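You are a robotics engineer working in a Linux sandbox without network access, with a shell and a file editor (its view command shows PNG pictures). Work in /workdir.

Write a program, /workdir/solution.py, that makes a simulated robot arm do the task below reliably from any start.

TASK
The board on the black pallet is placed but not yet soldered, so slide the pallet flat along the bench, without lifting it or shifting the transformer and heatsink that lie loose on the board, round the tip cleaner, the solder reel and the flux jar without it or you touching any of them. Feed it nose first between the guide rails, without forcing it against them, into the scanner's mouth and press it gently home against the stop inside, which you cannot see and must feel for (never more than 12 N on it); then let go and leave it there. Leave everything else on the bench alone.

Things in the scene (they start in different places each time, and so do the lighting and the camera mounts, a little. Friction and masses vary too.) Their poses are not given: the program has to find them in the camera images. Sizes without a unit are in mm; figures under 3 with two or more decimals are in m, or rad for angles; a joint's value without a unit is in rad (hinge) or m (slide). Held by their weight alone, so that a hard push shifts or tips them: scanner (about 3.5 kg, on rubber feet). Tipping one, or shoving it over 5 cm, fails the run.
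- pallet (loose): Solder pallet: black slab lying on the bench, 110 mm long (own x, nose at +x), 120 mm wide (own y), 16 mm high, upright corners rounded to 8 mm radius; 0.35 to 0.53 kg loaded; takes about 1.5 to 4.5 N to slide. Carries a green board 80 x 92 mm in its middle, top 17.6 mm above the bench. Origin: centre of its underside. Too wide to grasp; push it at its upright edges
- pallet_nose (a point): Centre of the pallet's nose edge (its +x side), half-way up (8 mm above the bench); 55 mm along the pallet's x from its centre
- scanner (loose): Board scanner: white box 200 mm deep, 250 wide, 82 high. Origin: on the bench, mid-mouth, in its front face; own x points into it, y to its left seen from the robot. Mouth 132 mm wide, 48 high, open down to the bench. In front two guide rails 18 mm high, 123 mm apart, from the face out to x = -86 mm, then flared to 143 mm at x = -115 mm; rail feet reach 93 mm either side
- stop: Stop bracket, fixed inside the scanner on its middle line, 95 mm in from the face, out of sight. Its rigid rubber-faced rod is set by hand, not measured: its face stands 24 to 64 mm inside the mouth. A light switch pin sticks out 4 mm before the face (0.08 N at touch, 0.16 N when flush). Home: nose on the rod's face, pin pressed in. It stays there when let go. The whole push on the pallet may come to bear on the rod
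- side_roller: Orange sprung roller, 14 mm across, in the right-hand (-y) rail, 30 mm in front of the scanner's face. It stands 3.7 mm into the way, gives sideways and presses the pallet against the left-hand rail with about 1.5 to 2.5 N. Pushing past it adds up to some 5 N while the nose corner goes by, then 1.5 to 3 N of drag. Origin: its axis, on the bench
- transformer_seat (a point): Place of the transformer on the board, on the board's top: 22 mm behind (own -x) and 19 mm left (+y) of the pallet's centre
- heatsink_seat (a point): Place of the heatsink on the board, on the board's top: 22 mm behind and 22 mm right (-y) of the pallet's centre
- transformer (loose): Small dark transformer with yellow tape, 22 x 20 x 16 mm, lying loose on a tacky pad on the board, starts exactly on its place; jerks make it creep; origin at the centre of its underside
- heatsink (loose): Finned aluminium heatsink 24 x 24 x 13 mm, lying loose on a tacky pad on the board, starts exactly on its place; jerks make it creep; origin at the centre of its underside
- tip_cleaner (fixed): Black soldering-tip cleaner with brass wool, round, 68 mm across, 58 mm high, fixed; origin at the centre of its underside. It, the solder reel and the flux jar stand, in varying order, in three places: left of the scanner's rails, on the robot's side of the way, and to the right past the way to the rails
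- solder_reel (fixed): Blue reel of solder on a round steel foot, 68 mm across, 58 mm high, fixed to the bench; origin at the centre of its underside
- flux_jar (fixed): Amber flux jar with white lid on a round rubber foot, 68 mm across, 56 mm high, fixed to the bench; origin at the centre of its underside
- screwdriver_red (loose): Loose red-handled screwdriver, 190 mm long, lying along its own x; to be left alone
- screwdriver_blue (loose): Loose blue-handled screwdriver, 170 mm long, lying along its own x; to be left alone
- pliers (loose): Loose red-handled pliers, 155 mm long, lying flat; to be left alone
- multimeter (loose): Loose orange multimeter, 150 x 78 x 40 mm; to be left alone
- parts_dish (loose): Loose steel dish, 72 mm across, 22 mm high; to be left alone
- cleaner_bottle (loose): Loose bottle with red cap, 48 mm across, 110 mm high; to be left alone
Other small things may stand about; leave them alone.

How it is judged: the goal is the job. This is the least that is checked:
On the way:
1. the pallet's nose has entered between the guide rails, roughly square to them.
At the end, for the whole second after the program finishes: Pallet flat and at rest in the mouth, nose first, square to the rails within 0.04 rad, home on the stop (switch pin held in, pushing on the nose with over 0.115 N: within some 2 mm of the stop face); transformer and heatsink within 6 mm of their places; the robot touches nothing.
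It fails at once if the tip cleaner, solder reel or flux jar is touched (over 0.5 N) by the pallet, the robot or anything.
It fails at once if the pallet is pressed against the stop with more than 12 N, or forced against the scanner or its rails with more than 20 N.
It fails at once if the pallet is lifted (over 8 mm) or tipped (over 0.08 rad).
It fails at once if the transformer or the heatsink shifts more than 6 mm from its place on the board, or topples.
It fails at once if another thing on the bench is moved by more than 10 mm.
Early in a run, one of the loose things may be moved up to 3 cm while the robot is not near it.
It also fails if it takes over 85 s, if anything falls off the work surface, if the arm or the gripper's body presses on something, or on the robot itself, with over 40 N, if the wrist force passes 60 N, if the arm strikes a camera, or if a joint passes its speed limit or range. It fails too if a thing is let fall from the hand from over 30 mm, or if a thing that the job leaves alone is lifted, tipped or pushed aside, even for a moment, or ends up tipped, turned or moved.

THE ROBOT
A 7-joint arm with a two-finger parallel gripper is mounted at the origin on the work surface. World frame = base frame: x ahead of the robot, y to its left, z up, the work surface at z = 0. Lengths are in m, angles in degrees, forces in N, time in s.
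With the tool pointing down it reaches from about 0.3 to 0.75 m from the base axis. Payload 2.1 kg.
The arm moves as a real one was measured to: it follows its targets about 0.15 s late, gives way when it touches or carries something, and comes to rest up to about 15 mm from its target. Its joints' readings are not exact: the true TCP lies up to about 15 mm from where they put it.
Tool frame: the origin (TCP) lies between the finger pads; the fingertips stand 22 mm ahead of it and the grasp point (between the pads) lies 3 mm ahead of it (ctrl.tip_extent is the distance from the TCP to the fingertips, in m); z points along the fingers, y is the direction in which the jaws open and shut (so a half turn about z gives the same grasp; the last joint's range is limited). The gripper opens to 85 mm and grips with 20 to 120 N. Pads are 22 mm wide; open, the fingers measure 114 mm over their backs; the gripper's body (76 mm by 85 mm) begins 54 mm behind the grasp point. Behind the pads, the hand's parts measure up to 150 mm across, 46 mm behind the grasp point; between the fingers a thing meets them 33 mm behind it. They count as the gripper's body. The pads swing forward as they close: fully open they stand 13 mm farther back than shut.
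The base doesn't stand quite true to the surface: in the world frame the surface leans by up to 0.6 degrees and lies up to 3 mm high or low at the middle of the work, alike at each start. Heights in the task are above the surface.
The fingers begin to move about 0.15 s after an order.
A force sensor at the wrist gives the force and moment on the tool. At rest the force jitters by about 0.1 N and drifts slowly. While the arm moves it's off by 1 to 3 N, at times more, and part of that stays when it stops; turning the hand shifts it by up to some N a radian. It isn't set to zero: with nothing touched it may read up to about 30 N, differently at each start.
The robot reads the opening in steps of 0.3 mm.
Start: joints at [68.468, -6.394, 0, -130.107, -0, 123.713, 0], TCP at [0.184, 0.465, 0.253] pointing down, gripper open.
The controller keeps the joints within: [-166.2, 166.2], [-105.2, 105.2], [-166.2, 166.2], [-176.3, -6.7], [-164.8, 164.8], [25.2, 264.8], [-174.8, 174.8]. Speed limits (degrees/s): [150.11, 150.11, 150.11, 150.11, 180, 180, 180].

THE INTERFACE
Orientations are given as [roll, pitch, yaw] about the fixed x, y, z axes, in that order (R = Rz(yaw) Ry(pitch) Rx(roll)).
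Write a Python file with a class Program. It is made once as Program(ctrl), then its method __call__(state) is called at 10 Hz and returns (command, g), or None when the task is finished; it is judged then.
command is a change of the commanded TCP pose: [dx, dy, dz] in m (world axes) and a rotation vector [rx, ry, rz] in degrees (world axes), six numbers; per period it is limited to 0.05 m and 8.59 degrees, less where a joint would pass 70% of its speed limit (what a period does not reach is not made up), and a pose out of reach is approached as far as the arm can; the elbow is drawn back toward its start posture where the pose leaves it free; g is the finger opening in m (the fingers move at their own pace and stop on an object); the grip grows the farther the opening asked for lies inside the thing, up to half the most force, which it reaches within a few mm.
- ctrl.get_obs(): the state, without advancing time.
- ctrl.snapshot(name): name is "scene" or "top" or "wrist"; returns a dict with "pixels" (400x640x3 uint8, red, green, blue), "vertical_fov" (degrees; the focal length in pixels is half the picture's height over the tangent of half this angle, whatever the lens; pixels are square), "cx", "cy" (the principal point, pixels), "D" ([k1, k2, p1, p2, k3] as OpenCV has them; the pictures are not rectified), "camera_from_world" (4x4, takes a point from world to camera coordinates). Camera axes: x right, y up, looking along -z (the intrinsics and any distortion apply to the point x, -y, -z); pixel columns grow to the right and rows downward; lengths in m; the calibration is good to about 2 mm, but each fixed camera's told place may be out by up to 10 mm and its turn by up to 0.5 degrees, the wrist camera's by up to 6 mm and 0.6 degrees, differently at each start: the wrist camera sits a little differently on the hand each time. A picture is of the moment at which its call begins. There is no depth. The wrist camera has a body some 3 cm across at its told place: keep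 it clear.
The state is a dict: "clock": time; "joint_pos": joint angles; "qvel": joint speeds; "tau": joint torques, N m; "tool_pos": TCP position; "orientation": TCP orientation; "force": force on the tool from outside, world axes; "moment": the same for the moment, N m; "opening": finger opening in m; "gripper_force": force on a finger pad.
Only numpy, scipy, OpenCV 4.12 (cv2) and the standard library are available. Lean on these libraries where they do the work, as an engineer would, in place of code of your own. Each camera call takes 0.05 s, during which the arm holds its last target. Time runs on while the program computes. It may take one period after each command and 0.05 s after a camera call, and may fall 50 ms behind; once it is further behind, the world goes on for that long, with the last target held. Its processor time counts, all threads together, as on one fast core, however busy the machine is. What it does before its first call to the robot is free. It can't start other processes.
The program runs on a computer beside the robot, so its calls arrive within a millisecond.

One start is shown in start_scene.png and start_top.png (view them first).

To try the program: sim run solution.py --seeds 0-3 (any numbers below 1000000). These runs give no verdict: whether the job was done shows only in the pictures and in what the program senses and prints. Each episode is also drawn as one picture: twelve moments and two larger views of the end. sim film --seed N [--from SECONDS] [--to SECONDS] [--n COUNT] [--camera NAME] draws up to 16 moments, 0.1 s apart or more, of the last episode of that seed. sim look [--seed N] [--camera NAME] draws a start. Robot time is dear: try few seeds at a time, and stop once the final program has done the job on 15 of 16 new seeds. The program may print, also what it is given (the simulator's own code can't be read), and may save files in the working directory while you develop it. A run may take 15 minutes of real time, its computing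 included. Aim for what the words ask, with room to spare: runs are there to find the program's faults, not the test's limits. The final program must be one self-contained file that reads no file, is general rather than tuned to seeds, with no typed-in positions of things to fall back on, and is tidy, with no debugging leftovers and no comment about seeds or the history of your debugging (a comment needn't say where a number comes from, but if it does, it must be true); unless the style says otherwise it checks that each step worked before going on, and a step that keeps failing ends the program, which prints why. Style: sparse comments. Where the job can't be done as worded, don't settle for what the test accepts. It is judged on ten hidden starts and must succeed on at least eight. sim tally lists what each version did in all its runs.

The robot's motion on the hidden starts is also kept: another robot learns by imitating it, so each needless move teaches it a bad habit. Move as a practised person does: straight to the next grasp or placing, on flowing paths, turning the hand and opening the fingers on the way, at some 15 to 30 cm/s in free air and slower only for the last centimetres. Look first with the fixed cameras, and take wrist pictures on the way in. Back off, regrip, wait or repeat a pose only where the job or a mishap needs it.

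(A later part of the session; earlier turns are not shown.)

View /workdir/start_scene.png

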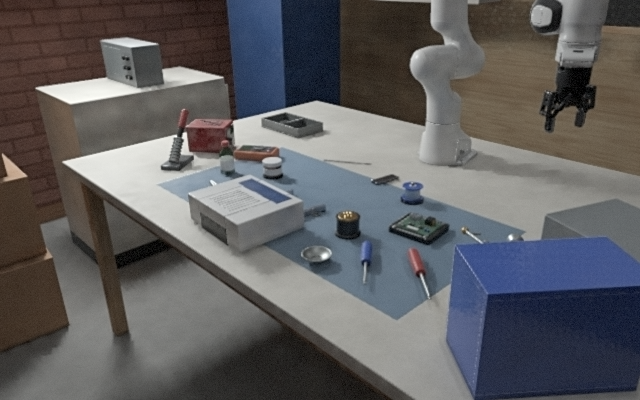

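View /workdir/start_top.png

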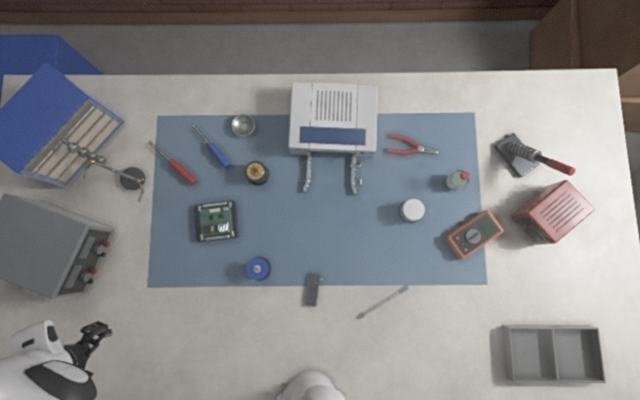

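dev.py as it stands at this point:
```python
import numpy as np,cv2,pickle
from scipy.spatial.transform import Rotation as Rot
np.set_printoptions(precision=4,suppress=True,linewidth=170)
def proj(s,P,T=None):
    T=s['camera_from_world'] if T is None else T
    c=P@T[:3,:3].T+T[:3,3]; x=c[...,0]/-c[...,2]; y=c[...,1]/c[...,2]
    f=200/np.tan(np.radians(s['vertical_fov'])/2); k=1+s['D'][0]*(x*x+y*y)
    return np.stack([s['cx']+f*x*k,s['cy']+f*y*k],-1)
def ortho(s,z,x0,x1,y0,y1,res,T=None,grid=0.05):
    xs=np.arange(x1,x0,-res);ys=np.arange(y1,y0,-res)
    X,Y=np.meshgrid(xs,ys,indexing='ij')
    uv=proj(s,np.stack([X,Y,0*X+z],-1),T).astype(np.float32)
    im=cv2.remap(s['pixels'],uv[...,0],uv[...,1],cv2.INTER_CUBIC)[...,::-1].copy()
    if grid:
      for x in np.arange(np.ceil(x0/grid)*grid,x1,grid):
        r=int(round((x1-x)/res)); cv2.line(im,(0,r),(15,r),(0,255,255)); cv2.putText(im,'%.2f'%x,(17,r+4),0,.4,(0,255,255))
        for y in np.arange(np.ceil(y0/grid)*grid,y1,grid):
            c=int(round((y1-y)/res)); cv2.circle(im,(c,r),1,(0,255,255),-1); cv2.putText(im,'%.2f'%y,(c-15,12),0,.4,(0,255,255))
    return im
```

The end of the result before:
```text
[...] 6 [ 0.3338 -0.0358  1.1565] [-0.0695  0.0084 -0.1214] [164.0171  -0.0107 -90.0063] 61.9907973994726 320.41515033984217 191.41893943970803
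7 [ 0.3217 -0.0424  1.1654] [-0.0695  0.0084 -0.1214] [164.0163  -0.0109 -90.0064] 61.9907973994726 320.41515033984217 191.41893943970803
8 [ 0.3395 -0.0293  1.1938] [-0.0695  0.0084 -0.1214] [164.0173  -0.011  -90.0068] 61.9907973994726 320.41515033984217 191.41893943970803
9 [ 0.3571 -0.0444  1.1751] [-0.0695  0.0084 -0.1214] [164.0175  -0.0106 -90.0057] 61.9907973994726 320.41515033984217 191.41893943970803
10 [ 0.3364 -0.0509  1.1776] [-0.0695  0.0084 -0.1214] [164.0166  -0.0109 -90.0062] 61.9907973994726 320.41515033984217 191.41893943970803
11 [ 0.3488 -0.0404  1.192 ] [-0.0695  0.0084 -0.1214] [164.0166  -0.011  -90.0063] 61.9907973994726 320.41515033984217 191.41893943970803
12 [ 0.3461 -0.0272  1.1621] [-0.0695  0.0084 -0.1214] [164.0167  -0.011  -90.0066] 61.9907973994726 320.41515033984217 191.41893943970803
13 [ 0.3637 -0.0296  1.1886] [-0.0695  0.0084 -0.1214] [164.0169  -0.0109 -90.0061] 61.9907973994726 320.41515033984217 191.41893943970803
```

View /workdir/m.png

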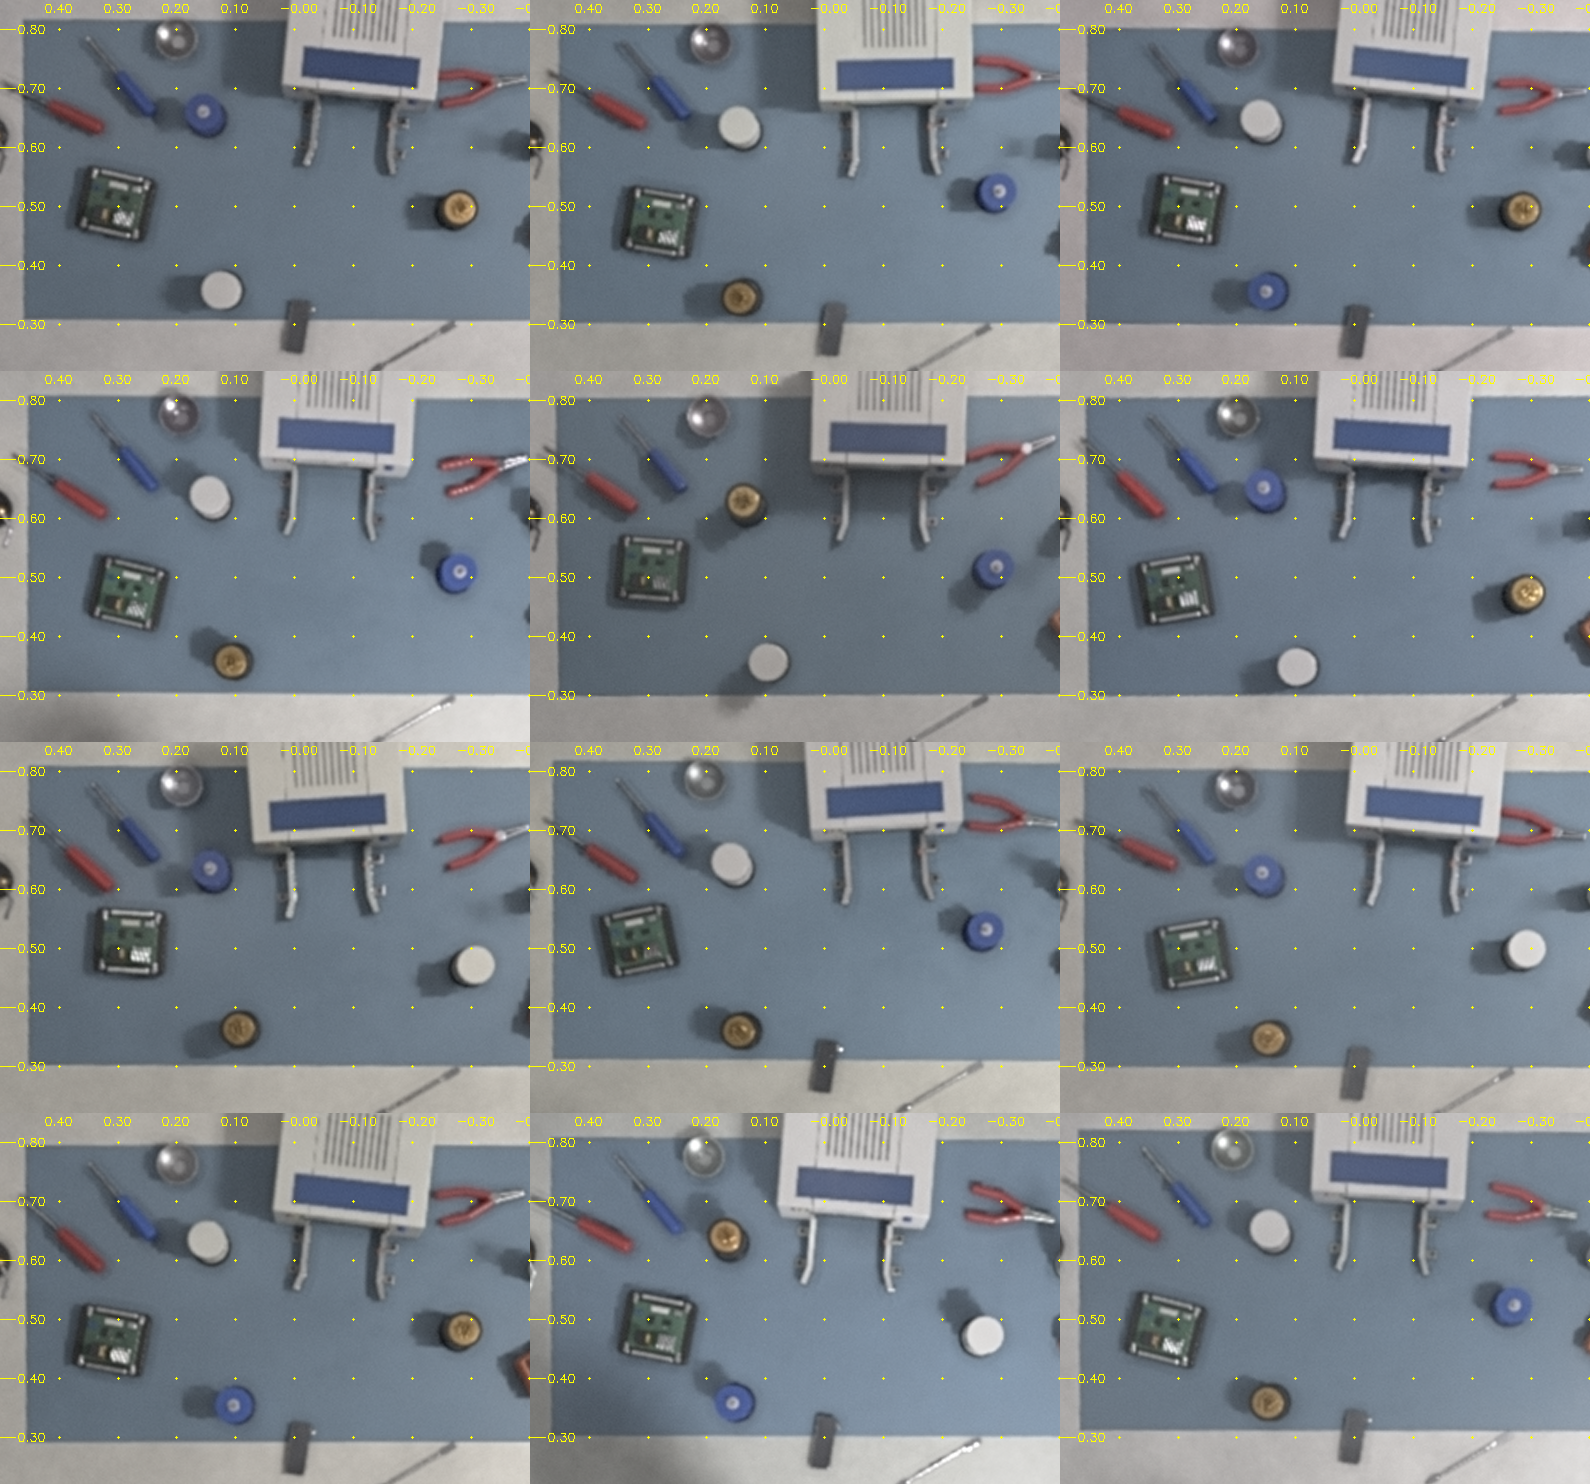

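```bash
cd /workdir; python3 -c "
from dev import *
L=pickle.load(open('d/p1b.pkl','rb'))
I=[cv2.resize(np.clip(L[i]['wrist']['pixels'][230:310,225:445,::-1]*1.5,0,255).astype('u1'),None,fx=6,fy=6,interpolation=cv2.INTER_CUBIC) for i in (15,29,163)]
cv2.imwrite('m.png',np.vstack(I))
a=ortho(L[163]['wrist'],0.018+0.005,0.40,0.70,-0.12,0.06,0.00025,grid=.02)
b=ortho(L[169]['wrist'],0.018+0.005,0.40,0.70,-0.12,0.06,0.00025,grid=.02)
cv2.imwrite('m2.png',np.hstack([a,b]))"
```

View /workdir/m.png

View /workdir/m2.png

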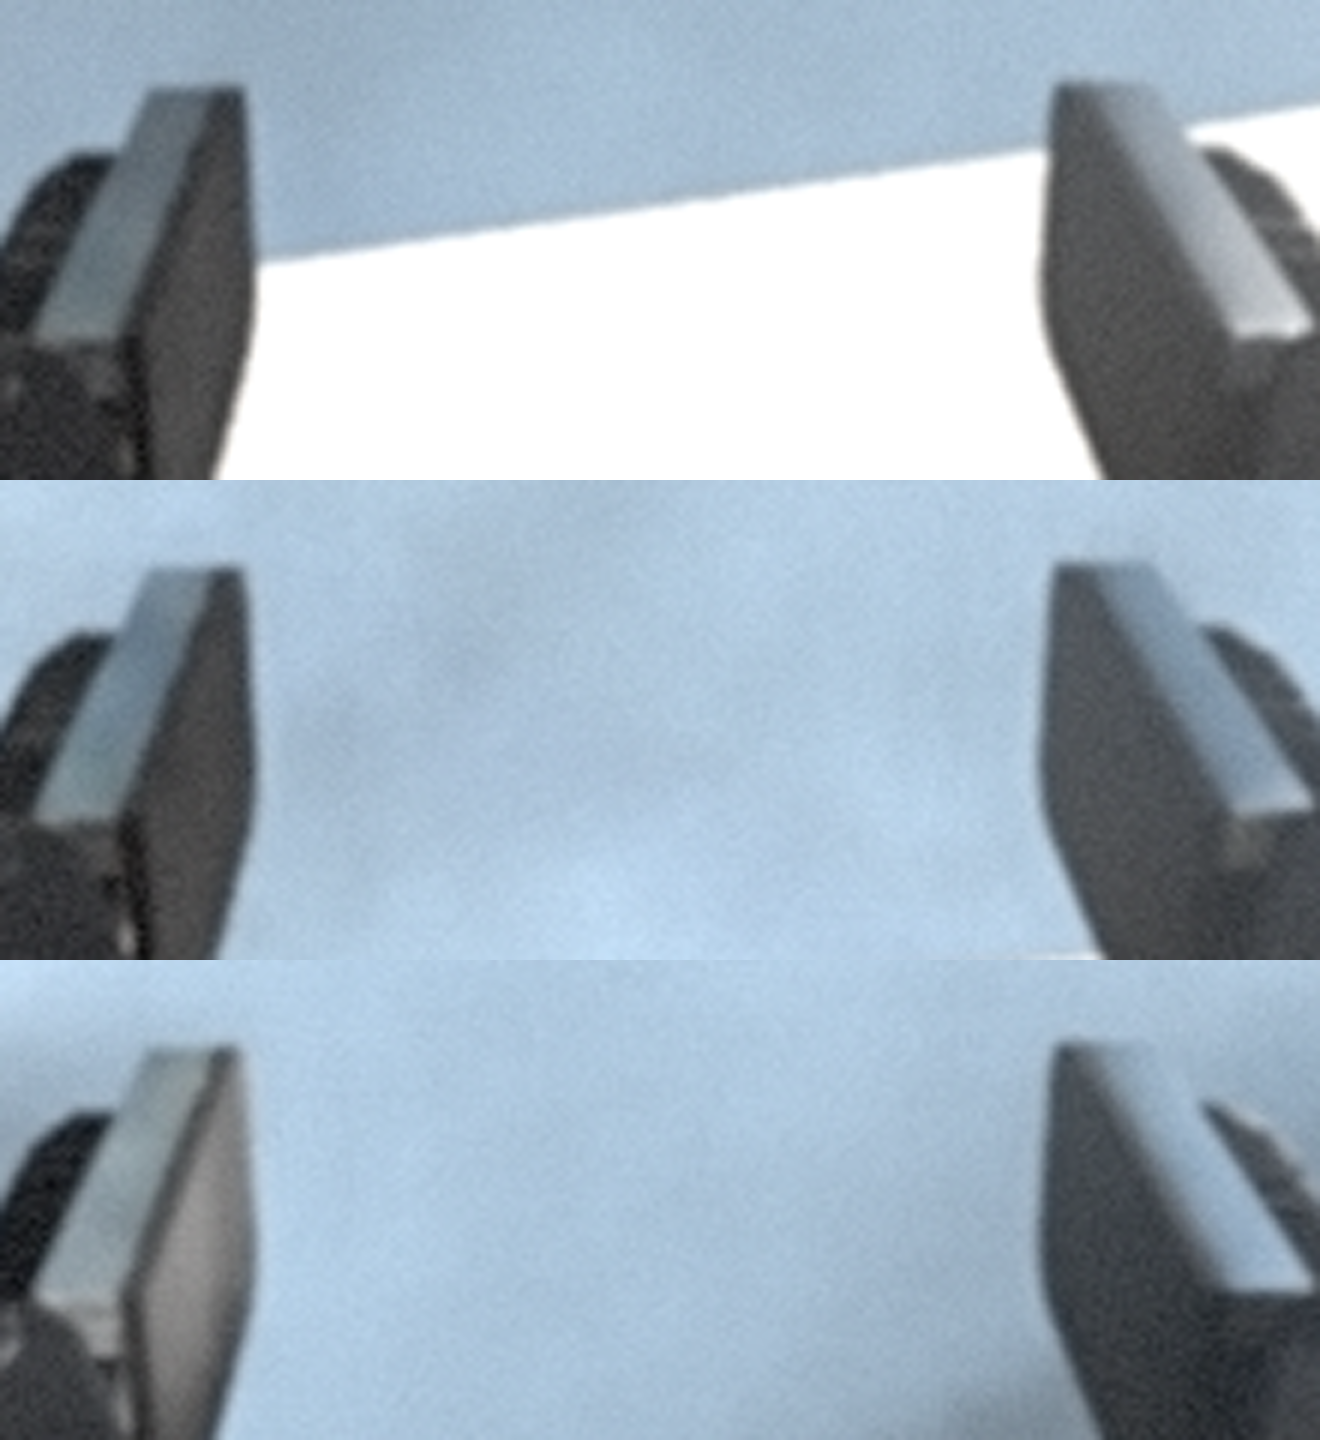

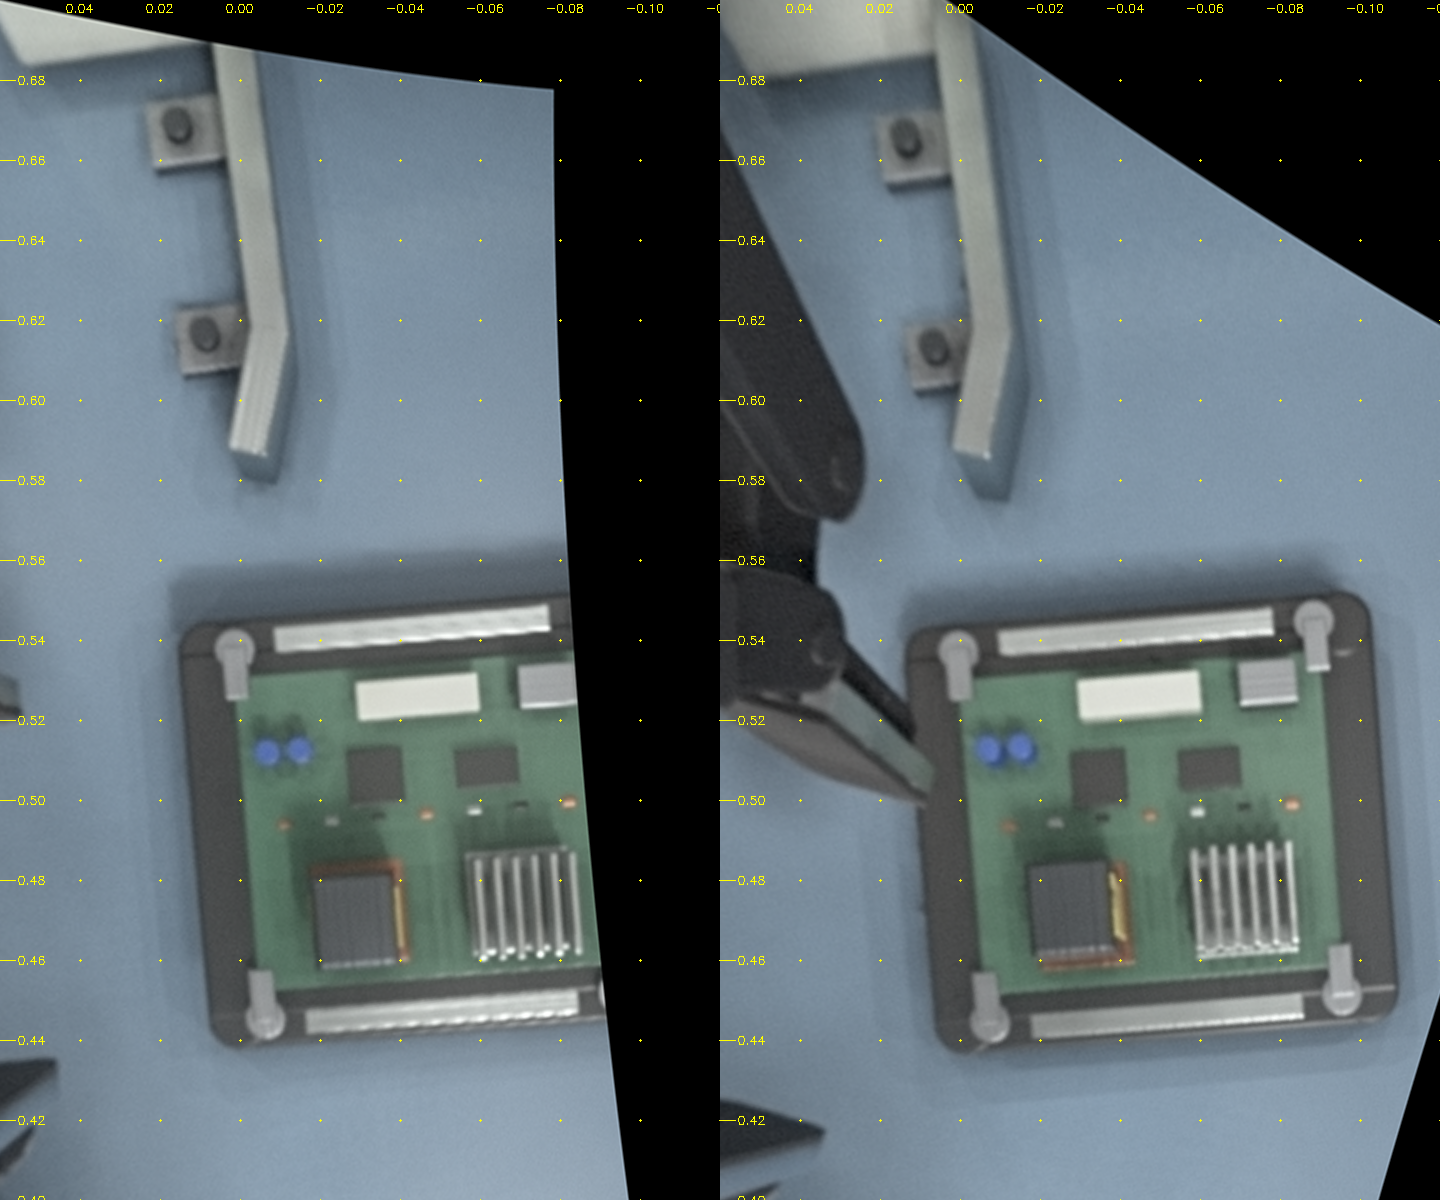

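```bash
cd /workdir; cat > ident.py <<'E'
from dev import *
from scipy.optimize import least_squares
DH=[(0,.333,0),(0,0,-90),(0,.316,90),(.0825,0,90),(-.0825,.384,-90),(0,0,90),(.088,0,90)]
def fk(q):
    T=np.eye(4);Z=[];O=[]
    for (a,d,al),t in zip(DH,np.radians(q)):
        ca,sa,c,s=np.cos(np.radians(al)),np.sin(np.radians(al)),np.cos(t),np.sin(t)
        T=T@np.array([[c,-s,0,a],[s*ca,c*ca,-sa,-d*sa],[s*sa,c*sa,ca,d*ca],[0,0,0,1]])
        Z.append(T[:3,2]);O.append(T[:3,3])
    return T,np.array(Z),np.array(O)
def jac(q,p):
    T,Z,O=fk(q);return np.vstack([np.cross(Z,p-O).T,Z.T])
if __name__=='__main__':
  L=pickle.load(open('d/p1b.pkl','rb'))
  for i in (0,50,150):
    s=L[i]['st'];T,_,_=fk(s['joint_pos']);print(T[:3,:3].T@(s['tool_pos']-T[:3,3]),s['joint_pos'])
  t=np.array([e['st']['clock'] for e in L]);n=len(t)
  cmd=np.array([e['p'] for e in L]);yw=np.array([e['yaw'] for e in L])
  pos=np.array([e['st']['tool_pos'] for e in L]);Rm=Rot.from_euler('xyz',[e['st']['orientation'] for e in L],degrees=True)
  qd=np.array([e['st']['qvel'] for e in L]);J=np.array([jac(e['st']['joint_pos'],e['st']['tool_pos']) for e in L])
  F=np.array([e['st']['force'] for e in L])-[1.1,-4.3,-2.1]
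  ti=np.r_[t[1:]-0.1,t[-1]]
  use=np.array([e['tag'] in('fly','down','touch','contact','push','lift','turn') for e in L]);use[63:88]=0;use[:3]=0
  use&=np.abs(qd).max(1)>0.7
  def res(x,full=False):
    kx,kr=x[0]*1000,x[1]*10;kq=np.array([40,30,50,25,35,25,10])*x[2];f=x[3:10];v0=x[10];lag=x[11];w=x[12];rl=x[13]
    d=lambda a,lag:np.mean([np.interp(t-lag+u*w,ti,a) for u in np.linspace(-1,1,9)],0)
    c=np.stack([d(cmd[:,k],lag) for k in range(3)],1);y=d(yw,rl)
    e=np.c_[c-pos,(Rot.from_euler('xyz',np.c_[0*y+180,0*y,y],degrees=True)*Rm.inv()).as_rotvec()]
    K=np.einsum('nij,i,nik->njk',J,np.array([kx]*3+[kr]*3),J)+np.diag(kq)
    tau=f*np.tanh(qd/v0)-np.einsum('nij,ni->nj',J[:,:3],F*[0,1,0]*np.array([e_['tag']=='push' for e_ in L])[:,None])
    m=np.einsum('nij,nj->ni',J,np.linalg.solve(K,tau[...,None])[...,0])
    if full:return e,m
    return np.r_[((e-m)[use]*[1e3,1e3,1e3,150,150,150]).ravel(),(x[0]-.75)*30,(x[2]-1)*5]
  r=least_squares(res,[.75,1.5,1]+[.5]*7+[.5,.25,.1,.25],loss='soft_l1');print(r.x)
  e,m=res(r.x,True);S=np.array([1e3]*3+[57.3]*3)
  print((e[use]*S).std(0),((e-m)[use]*S).std(0))
  for i in range(0,n,3):print(i,L[i]['tag'],(e[i]*S).round(1),(m[i]*S).round(1),qd[i].round(1))
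E
python3 ident.py
```

```text
[ 0.     -0.      0.2584] [  68.4685   -6.0916    0.     -130.0692    0.      123.7217   -0.0001]
[ 0.     -0.      0.2584] [  41.7459   32.5891   -2.4702 -111.1051    2.9025  142.8703  -50.3291]
[ 0.     -0.      0.2584] [   5.0202   17.6324   -2.1134 -140.9025    1.4669  156.9789  -92.8314]
[ 0.6822 -0.6768  3.0071  1.2306  3.3012  0.6091  2.8332  0.8779  2.1544  0.4743  0.2041  0.2387  0.0562  0.2956]
[4.2847 3.7913 3.7848 0.3821 0.5832 0.7048] [1.5063 1.3782 1.7906 0.3624 0.3463 0.4353]
0 start [ 0.   0.   0.   0.2 -0.1  0. ] [ 0.6  0.9  0.1  0.1  0.  -0.5] [-0.   0.   0.   0.   0.   0.   0.1]
3 fly [ 1.7 -0.4 -0.9  0.2 -0.1  0. ] [ 3.3  3.5 -3.7  0.   0.1 -0.3] [-0.3  0.2 -0.2  0.1 -0.   0.1 -0. ]
6 fly [ 5.3  1.4 -4.3  0.5 -0.4  0.8] [ 2.3  0.9 -7.5  0.5 -0.2  0.8] [ -8.8  10.1 -10.5  -0.7   0.   10.8 -26.9]
9 fly [ 6.6  4.5 -2.2  0.4 -0.2  0.9] [ 6.1  6.4 -4.3  0.2 -0.2  0.9] [-12.7  15.7 -11.3   1.4  -0.   16.4 -38.1]
12 fly [ 6.9  7.6 -4.1  0.6  0.4  0.6] [ 6.7  5.6 -4.7  0.4 -0.1  0.4] [-16.5  24.9  -6.2  14.8   5.2  10.7 -41.6]
15 fly [ 7.3  7.6 -3.3  0.7  0.3  0.6] [ 7.1  4.9 -5.1  0.4 -0.3  0.5] [-16.8  24.6  -0.2  20.6   5.3   4.1 -33.3]
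18 fly [ 5.1  8.  -1.8  1.   0.2  0.7] [ 4.9  3.5 -4.7  0.   0.4  0.6] [ -9.9  15.7   1.6  15.8   1.3   0.  -16.6]
21 fly [2.4 4.6 0.7 0.8 0.2 0.7] [ 4.3  2.5 -4.3 -0.4  0.5 -0.1] [-1.9  0.5  3.2  1.3 -0.  -0.1  0. ]
24 down [ 3.   2.7  0.5  0.5 -0.1  0.7] [ 1.3  0.2  1.7  0.3  0.1 -0.2] [-0.6 -0.1  0.6  0.1  0.   0.  -0. ]
27 down [ 4.6  2.9 -4.   0.5 -0.5  0.7] [ 3.9  2.  -6.   0.5 -0.5 -0.1] [-1.9  4.4  1.9 -0.  -0.   2.6 -0. ]
30 down [ 5.1  3.5 -1.6  0.7 -0.7  0.7] [ 3.5  1.7 -6.1  0.5 -0.5 -0.3] [-1.6  9.9  1.8 -0.  -0.  10.   0. ]
33 down [ 5.3  3.4  0.5  0.5 -0.6  0.7] [ 4.9  2.9 -6.1  0.5 -0.5 -0.5] [-1.2  1.7  1.2  0.1 -0.   2.2  0.1]
36 down [ 4.5  2.  -0.2  0.3 -0.6  0.8] [ 1.6  0.4  0.4  0.4 -0.2 -0.3] [-1.  -0.   0.9  0.   0.   0.1  0. ]
39 touch [ 4.8  1.7 -0.8  0.1 -0.7  0.8] [ 1.5  0.2 -1.1 -0.2  0.1  0.2] [-1.   0.   1.1  0.1 -0.6 -0.   0. ]
42 touch [ 5.3  2.2 -1.6  0.2 -0.8  0.7] [ 3.7  1.8 -6.1  0.3 -0.7  0.3] [-1.1  1.3  1.1  0.  -0.7  1.1  0. ]
45 touch [ 5.4  2.3 -1.4  0.2 -0.9  0.5] [ 2.8  1.2 -6.1  0.4 -0.7  0.4] [-0.9  0.7  0.9 -0.1 -0.6  0.9  0. ]
48 touch [ 5.5  2.5 -1.4  0.2 -0.9  0.4] [ 4.5  2.7 -6.1  0.3 -0.7  0.7] [-0.6  0.9  0.6  0.1 -0.4  0.9 -0.1]
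51 touch [ 5.6  2.5 -1.6  0.2 -0.9  0.3] [ 3.6  1.8 -6.1  0.4 -0.7  0.4] [-0.8  1.1  0.8  0.  -0.6  1.1 -0. ]
54 touch [ 5.8  2.7 -1.4  0.2 -0.9  0.2] [ 3.8  2.1 -6.1  0.4 -0.7  0.5] [-0.6  0.7  0.6  0.  -0.4  0.8 -0. ]
57 touch [ 5.9  2.8 -1.6  0.2 -0.9  0.1] [ 5.7  3.7 -6.1  0.4 -0.7  0.4] [-0.6  1.3  0.6  0.2 -0.4  1.1 -0. ]
60 touch [ 5.8  2.8 -1.6  0.1 -0.9  0.1] [ 5.7  3.8 -6.1  0.4 -0.6  0.6] [-0.4  1.   0.5  0.2 -0.3  0.8 -0. ]
63 touch [ 5.8  2.9 -1.5  0.2 -0.9  0. ] [ 6.3  4.3 -6.1  0.4 -0.6  0.4] [-0.3  1.   0.3  0.3 -0.2  0.7 -0. ]
66 touch [ 5.7  2.8 -3.8  0.1 -0.9 -0. ] [ 0.2 -0.8  0.1  0.  -0.1  0.4] [-0.4 -0.   0.3 -0.  -0.4  0.  -0. ]
69 touch [ 5.7  2.9 -6.8  0.2 -0.9 -0.1] [-0.5 -1.2  0.4  0.1 -0.1  0.2] [-0.3 -0.   0.3 -0.1 -0.2  0.   0. ]
72 hold [ 5.7  3.  -9.6  0.2 -0.9 -0.2] [ 0.7 -0.2 -1.  -0.1  0.   0.4] [-0.3  0.   0.3  0.  -0.3 -0.  -0. ]
75 hold [  5.8   3.  -10.9   0.2  -0.9  -0.2] [-0.8 -1.5  1.2  0.  -0.1  0. ] [-0.2 -0.   0.1 -0.1 -0.2  0.   0. ]
78 up [  5.7   3.  -10.9   0.2  -0.9  -0.2] [ 0.3 -0.5  0.1 -0.1 -0.   0.3] [-0.1 -0.   0.1  0.  -0.2 -0.  -0. ]
81 up [ 5.6  2.9 -1.5  0.1 -0.9 -0.2] [-0.9 -1.4  1.9  0.1  0.2 -0.2] [-0.2 -0.1  0.2 -0.   0.  -0.  -0. ]
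84 up [ 2.  -0.3  2.4 -0.2 -0.5 -0.3] [ 1.2  0.5 -2.   0.1 -0.2  0.4] [-0.1  0.1  0.1  0.  -0.2  0.1 -0. ]
87 contact [ 2.  -0.3  2.4 -0.2 -0.5 -0.3] [-0.  -0.4 -0.1 -0.1  0.1 -0. ] [-0.  0. -0. -0. -0. -0.  0.]
90 contact [ 0.8 -1.8  2.4 -0.2 -0.5 -0.2] [ 0.2 -1.3  1.1  0.1 -0.2  0.4] [-1.2 -0.   0.  -0.  -0.2  0.  -0. ]
93 contact [-2.3 -3.6  4.9  0.1 -0.7  0.4] [-2.3 -3.2  2.2  0.2 -0.5  0.3] [-2.3 -0.1  0.1 -2.1 -0.5  0.1  0. ]
96 contact [-2.1 -3.4  5.2  0.4 -1.   1.1] [-1.7 -2.5  4.4  0.8 -1.   1.2] [-2.5 -3.3  0.  -5.3 -0.1  2.  -1.5]
99 push [-1.4 -2.3  4.6  0.4 -1.   1.1] [-2.7 -1.7  4.6  0.7 -0.9  0.3] [-0.  -0.7  0.1 -0.7 -0.1  0.3 -0. ]
102 push [-1.  -3.1  4.7  0.4 -1.   1.1] [-1.7 -2.5  4.4  0.8 -1.   1.2] [-0.7 -0.4  0.  -1.1 -0.1  0.6 -0.9]
105 push [-2.  -4.9  5.   0.3 -0.9  1.1] [-1.7 -3.6  4.3  0.6 -1.1  1.5] [-1.9 -1.8  0.1 -3.2 -0.4  1.2 -1.9]
108 push [-2.2 -4.7  5.1  0.3 -0.9  1.1] [-1.6 -4.5  4.2  0.8 -0.9  0.7] [-3.1 -2.9  0.  -5.5  0.   2.6 -4.2]
111 push [-2.4 -5.   5.3  0.3 -1.   1.1] [-1.7 -3.8  4.4  0.8 -1.   0.8] [-4.3 -3.5 -0.  -6.6  0.   2.6 -5.2]
114 push [-2.4 -4.6  5.5  0.3 -1.   1.1] [-1.9 -4.   4.4  0.7 -1.   0.9] [-5.2 -4.1  0.  -7.6 -0.   3.6 -6.9]
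117 push [-2.3 -4.8  5.7  0.3 -1.1  1.1] [-2.  -3.2  4.7  0.7 -1.1  0.9] [-6.2 -4.1 -0.  -7.5 -0.   2.9 -7.3]
120 push [-2.  -4.3  5.9  0.3 -1.2  1. ] [-2.1 -3.4  4.7  0.6 -1.2  1. ] [-6.8 -4.1  0.  -7.6 -0.   3.6 -9.1]
123 push [-1.7 -4.6  6.   0.3 -1.3  1. ] [-2.2 -3.2  4.8  0.6 -1.3  1. ] [-7.6 -3.8  0.  -6.7 -0.   2.7 -8.8]
126 push [-1.4 -4.2  6.   0.3 -1.3  0.9] [-2.1 -4.2  4.9  0.5 -1.3  0.8] [ -7.5  -3.4  -0.4  -6.3  -0.    2.8 -10.3]
129 push [-1.2 -3.9  6.   0.3 -1.3  0.8] [-2.2 -3.2  5.   0.4 -1.4  0.9] [-7.7 -2.9 -0.6 -4.9 -0.   1.9 -9.4]
132 push [-1.  -3.3  5.9  0.3 -1.4  0.7] [-2.3 -4.1  5.   0.4 -1.4  0.6] [ -7.5  -2.3  -0.6  -4.2   0.    1.7 -10.1]
135 push [-0.8 -3.1  5.8  0.3 -1.4  0.7] [-2.5 -2.9  5.1  0.3 -1.4  0.8] [-7.1 -1.7 -0.5 -2.9  0.   1.1 -8.7]
138 push [-0.6 -2.7  5.7  0.3 -1.4  0.6] [-2.6 -3.3  5.1  0.2 -1.5  0.9] [-6.4 -1.2 -0.2 -2.1 -0.   0.8 -8.4]
141 push [-0.4 -2.6  5.6  0.2 -1.5  0.5] [-2.8 -2.4  5.2  0.2 -1.4  0.8] [-5.4 -0.8 -0.2 -1.2  0.   0.4 -6.3]
144 push [-0.3 -2.4  5.6  0.2 -1.5  0.5] [-3.1 -2.4  5.1  0.2 -1.3  0.8] [-4.1 -0.4 -0.  -0.7  0.   0.2 -5.1]
147 push [-0.2 -2.2  5.6  0.2 -1.5  0.5] [-3.1 -2.6  3.7  0.2 -0.8  0.6] [-2.3 -0.2 -0.  -0.3  0.1  0.1 -2.5]
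150 push [-0.2 -1.7  5.5  0.2 -1.5  0.5] [-0.8 -2.1  1.4  0.1 -0.2  0.7] [-0.4 -0.1 -0.  -0.   0.   0.  -0.3]
153 push [-0.2 -1.7  5.5  0.2 -1.5  0.5] [-0.7 -1.7 -0.1  0.1  0.3 -0.9] [-0.1  0.  -0.  -0.   0.1 -0.1  0.1]
156 lift [-1.1 -0.9  7.7  0.1 -1.3  0.6] [-5.1  0.1  5.9  0.1 -0.4  0.2] [ 0.  -2.8  0.  -0.4 -0.  -0.  -0. ]
159 lift [-9.3  0.2 10.  -0.2  0.6  0.4] [-7.2  0.4  6.1  0.1  0.4 -0.4] [  0.  -16.    1.3  -1.5   0.  -13.6   0. ]
162 turn [-7.1 -0.5  2.9 -0.6  0.6 -0.1] [-7.6 -0.7  5.7  0.   0.4 -0.1] [-0.  -3.  -0.1 -2.3 -0.  -1.3  0. ]
165 turn [-7.3 -3.1  5.4 -0.6  0.4 -0.8] [-5.  -2.6  5.   0.1 -0.7 -1.7] [-1.6 -1.4 -0.3 -3.  -0.   0.  18.9]
168 turn [-7.1 -2.7  6.2 -0.5 -0.4 -1.1] [-4.6 -2.5  4.9  0.2 -0.9 -1.8] [-2.9 -7.6 -4.2 -9.1  0.   0.  35.1]
171 turn [-4.8 -2.8  5.2 -0.6 -1.  -1.7] [-4.8 -2.2  4.9  0.  -0.9 -1.5] [ -5.8  -8.9  -4.2 -10.8  -0.1   0.   60.4]
174 turn [-2.8 -2.4  4.5 -0.7 -1.5 -1.3] [-2.8 -2.1  4.1 -0.2 -1.8 -1.3] [-7.9 -7.6 -1.5 -9.1 -1.1  2.4 40.9]
177 turn [-1.7 -2.1  3.7 -0.8 -1.3 -1.7] [-2.8 -1.4  4.  -0.3 -1.8 -1.2] [-6.1 -4.6 -0.  -5.2 -0.9  1.  33.1]
```

```bash
cd /workdir; cat > ident2.py <<'E'
from dev import *
from scipy.optimize import least_squares
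L=pickle.load(open('d/p1b.pkl','rb'))
t=np.array([e['st']['clock'] for e in L]);n=len(t)
cmd=np.array([e['p'] for e in L]);pos=np.array([e['st']['tool_pos'] for e in L])
ti=np.r_[t[1:]-0.1,t[-1]]
use=np.ones(n,bool);use[63:90]=0;use[:4]=0
def res(x,full=False):
    lag,w,k,sig,k4=x
    c=np.stack([np.mean([np.interp(t-lag+u*w,ti,cmd[:,j]) for u in np.linspace(-1,1,9)],0) for j in range(3)],1)
    r=np.hypot(pos[:,0],pos[:,1]);ph=np.arctan2(pos[:,1],pos[:,0])
    d=np.c_[np.gradient(ph)*r,np.gradient(r)-k*np.gradient(pos[:,2]),np.gradient(r)+k4*np.gradient(pos[:,2])]
    S=np.zeros((n,3));s=np.zeros(3)
    for i in range(n): s=s+(np.sign(d[i])-s)*(1-np.exp(-abs(d[i])/(sig*1e-3)));S[i]=s
    e=(c-pos)*1e3;E=np.c_[e[:,0]*np.cos(ph)+e[:,1]*np.sin(ph),-e[:,0]*np.sin(ph)+e[:,1]*np.cos(ph),e[:,2]]
    A=np.c_[S,np.ones(n)];B=np.linalg.lstsq(A[use],E[use],rcond=None)[0]
    if full:return B,E,A@B,S
    return (E-A@B)[use].ravel()
r=least_squares(res,[.24,.06,1,1,.1],bounds=([0,0,.3,.1,-.5],[1,.3,3,10,.5]),diff_step=1e-2);print(r.x)
B,E,M,S=res(r.x,1);print(B,E[use].std(0),(E-M)[use].std(0))
for i in range(0,n,4):print(i,L[i]['tag'],E[i].round(1),M[i].round(1),S[i].round(1))
E
python3 ident2.py
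```

```text
[0.2724 0.0191 0.4665 2.3146 0.1421]
[[-1.5418 -1.4998 -0.2823]
 [ 5.4164  0.6678 -2.9499]
 [-1.6102  1.7629  0.3436]
 [ 0.0441 -0.2097  2.5405]] [4.4426 2.0153 3.006 ] [1.6314 1.1576 0.911 ]
0 start [0. 0. 0.] [ 0.  -0.2  2.5] [-0.  0.  0.]
4 fly [ 1.7 -3.1 -2.2] [4.8 1.2 1.2] [-1.   0.5 -0.2]
8 fly [4.2 2.  0.3] [5.5 3.6 0.2] [-1.  1.  1.]
12 fly [6.5 7.2 0.1] [5.4 3.7 0.2] [-1.  1.  1.]
16 fly [ 8.1  6.  -1. ] [5.4 3.7 0.2] [-1.  1.  1.]
20 fly [5.4 4.1 0.8] [5.4 3.7 0.2] [-1.  1.  1.]
24 down [4.  0.2 0.5] [ 3.4  1.7 -0.2] [0.3 1.  1. ]
28 down [ 5.8 -0.6 -2.2] [ 5.8 -1.4 -0.8] [ 0.5  1.  -0.6]
32 down [ 6.2 -0.6  1.8] [ 6.3 -2.  -0.9] [ 0.5  1.  -1. ]
36 down [ 4.7 -1.3 -0.2] [ 4.6 -0.6 -0.6] [ 0.6  1.  -0.1]
40 touch [ 4.9 -1.8 -1.1] [ 4.8 -0.9 -0.7] [ 0.7  1.  -0.2]
44 touch [ 5.6 -1.7 -1. ] [ 5.4 -1.4 -0.8] [ 0.6  1.  -0.5]
48 touch [ 5.8 -1.6 -1.1] [ 5.7 -1.6 -0.8] [ 0.6  1.  -0.7]
52 touch [ 6.  -1.6 -1.2] [ 5.9 -1.7 -0.8] [ 0.5  1.  -0.8]
56 touch [ 6.3 -1.6 -1.3] [ 6.  -1.8 -0.8] [ 0.5  1.  -0.8]
60 touch [ 6.2 -1.5 -1.2] [ 6.1 -1.8 -0.8] [ 0.5  1.  -0.9]
64 touch [ 6.2 -1.4 -1.7] [ 6.2 -1.7 -0.8] [ 0.4  1.  -0.9]
68 touch [ 6.3 -1.4 -5.9] [ 6.2 -1.7 -0.8] [ 0.4  1.  -0.9]
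72 hold [ 6.3 -1.3 -9.2] [ 6.2 -1.7 -0.8] [ 0.4  1.  -0.9]
76 hold [  6.4  -1.3 -10.9] [ 6.2 -1.6 -0.8] [ 0.4  1.  -0.9]
80 up [ 6.2 -1.3 -6. ] [ 6.  -1.3 -0.7] [ 0.3  1.  -0.7]
84 up [ 1.4 -1.5  2.4] [ 3.5  1.3 -0.2] [0.4 1.  0.8]
88 contact [ 1.4 -1.5  2.4] [ 3.6  1.4 -0.2] [0.3 1.  0.8]
92 contact [-2.3 -0.7  2.8] [2.5 0.7 2.4] [-1.   0.1 -0.3]
96 contact [-3.1 -0.6  5.2] [-2.2 -1.1  5.4] [-1. -1. -1.]
100 push [-2.5 -1.4  4.5] [-2.2 -1.1  5.4] [-1. -1. -1.]
104 push [-3.2 -1.6  5. ] [-2.2 -1.1  5.4] [-1. -1. -1.]
108 push [-3.8 -1.6  5.1] [-2.2 -1.1  5.4] [-1. -1. -1.]
112 push [-3.6 -1.2  5.4] [-2.2 -1.1  5.4] [-1. -1. -1.]
116 push [-3.2 -1.   5.6] [-2.2 -1.1  5.4] [-1. -1. -1.]
120 push [-2.7 -1.   5.9] [-2.2 -1.1  5.4] [-1. -1. -1.]
124 push [-2.1 -1.1  6. ] [-2.2 -1.1  5.4] [-1. -1. -1.]
128 push [-1.6 -1.   6. ] [-2.2 -1.1  5.4] [-1. -1. -1.]
132 push [-1.2 -0.8  5.9] [-2.2 -1.1  5.4] [-1. -1. -1.]
136 push [-0.9 -0.7  5.7] [-2.2 -1.1  5.4] [-1. -1. -1.]
140 push [-0.6 -0.9  5.6] [-2.2 -1.1  5.4] [-1. -1. -1.]
144 push [-0.4 -1.3  5.6] [-2.2 -1.1  5.4] [-1. -1. -1.]
148 push [-0.3 -1.6  5.6] [-2.2 -1.1  5.4] [-1. -1. -1.]
152 push [-0.2 -1.7  5.5] [-2.2 -1.1  5.4] [-1. -1. -1.]
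156 lift [-1.1 -1.1  6.2] [-3.1  1.3  5.1] [-1.  -0.8  0.3]
160 lift [-10.   -0.2   5.4] [-8.3 -0.4  5.6] [ 0.8 -1.   1. ]
164 turn [-6.3 -0.7  4.9] [-6.1 -2.4  5.2] [ 0.7 -1.  -0.2]
168 turn [-5.2 -0.5  6.2] [-2.2 -1.1  5.4] [-1. -1. -1.]
172 turn [-1.7 -0.4  5.1] [-2.2 -1.1  5.4] [-1. -1. -1.]
176 turn [-0.7 -0.9  4. ] [-2.2 -1.1  5.4] [-1. -1. -1.]
```

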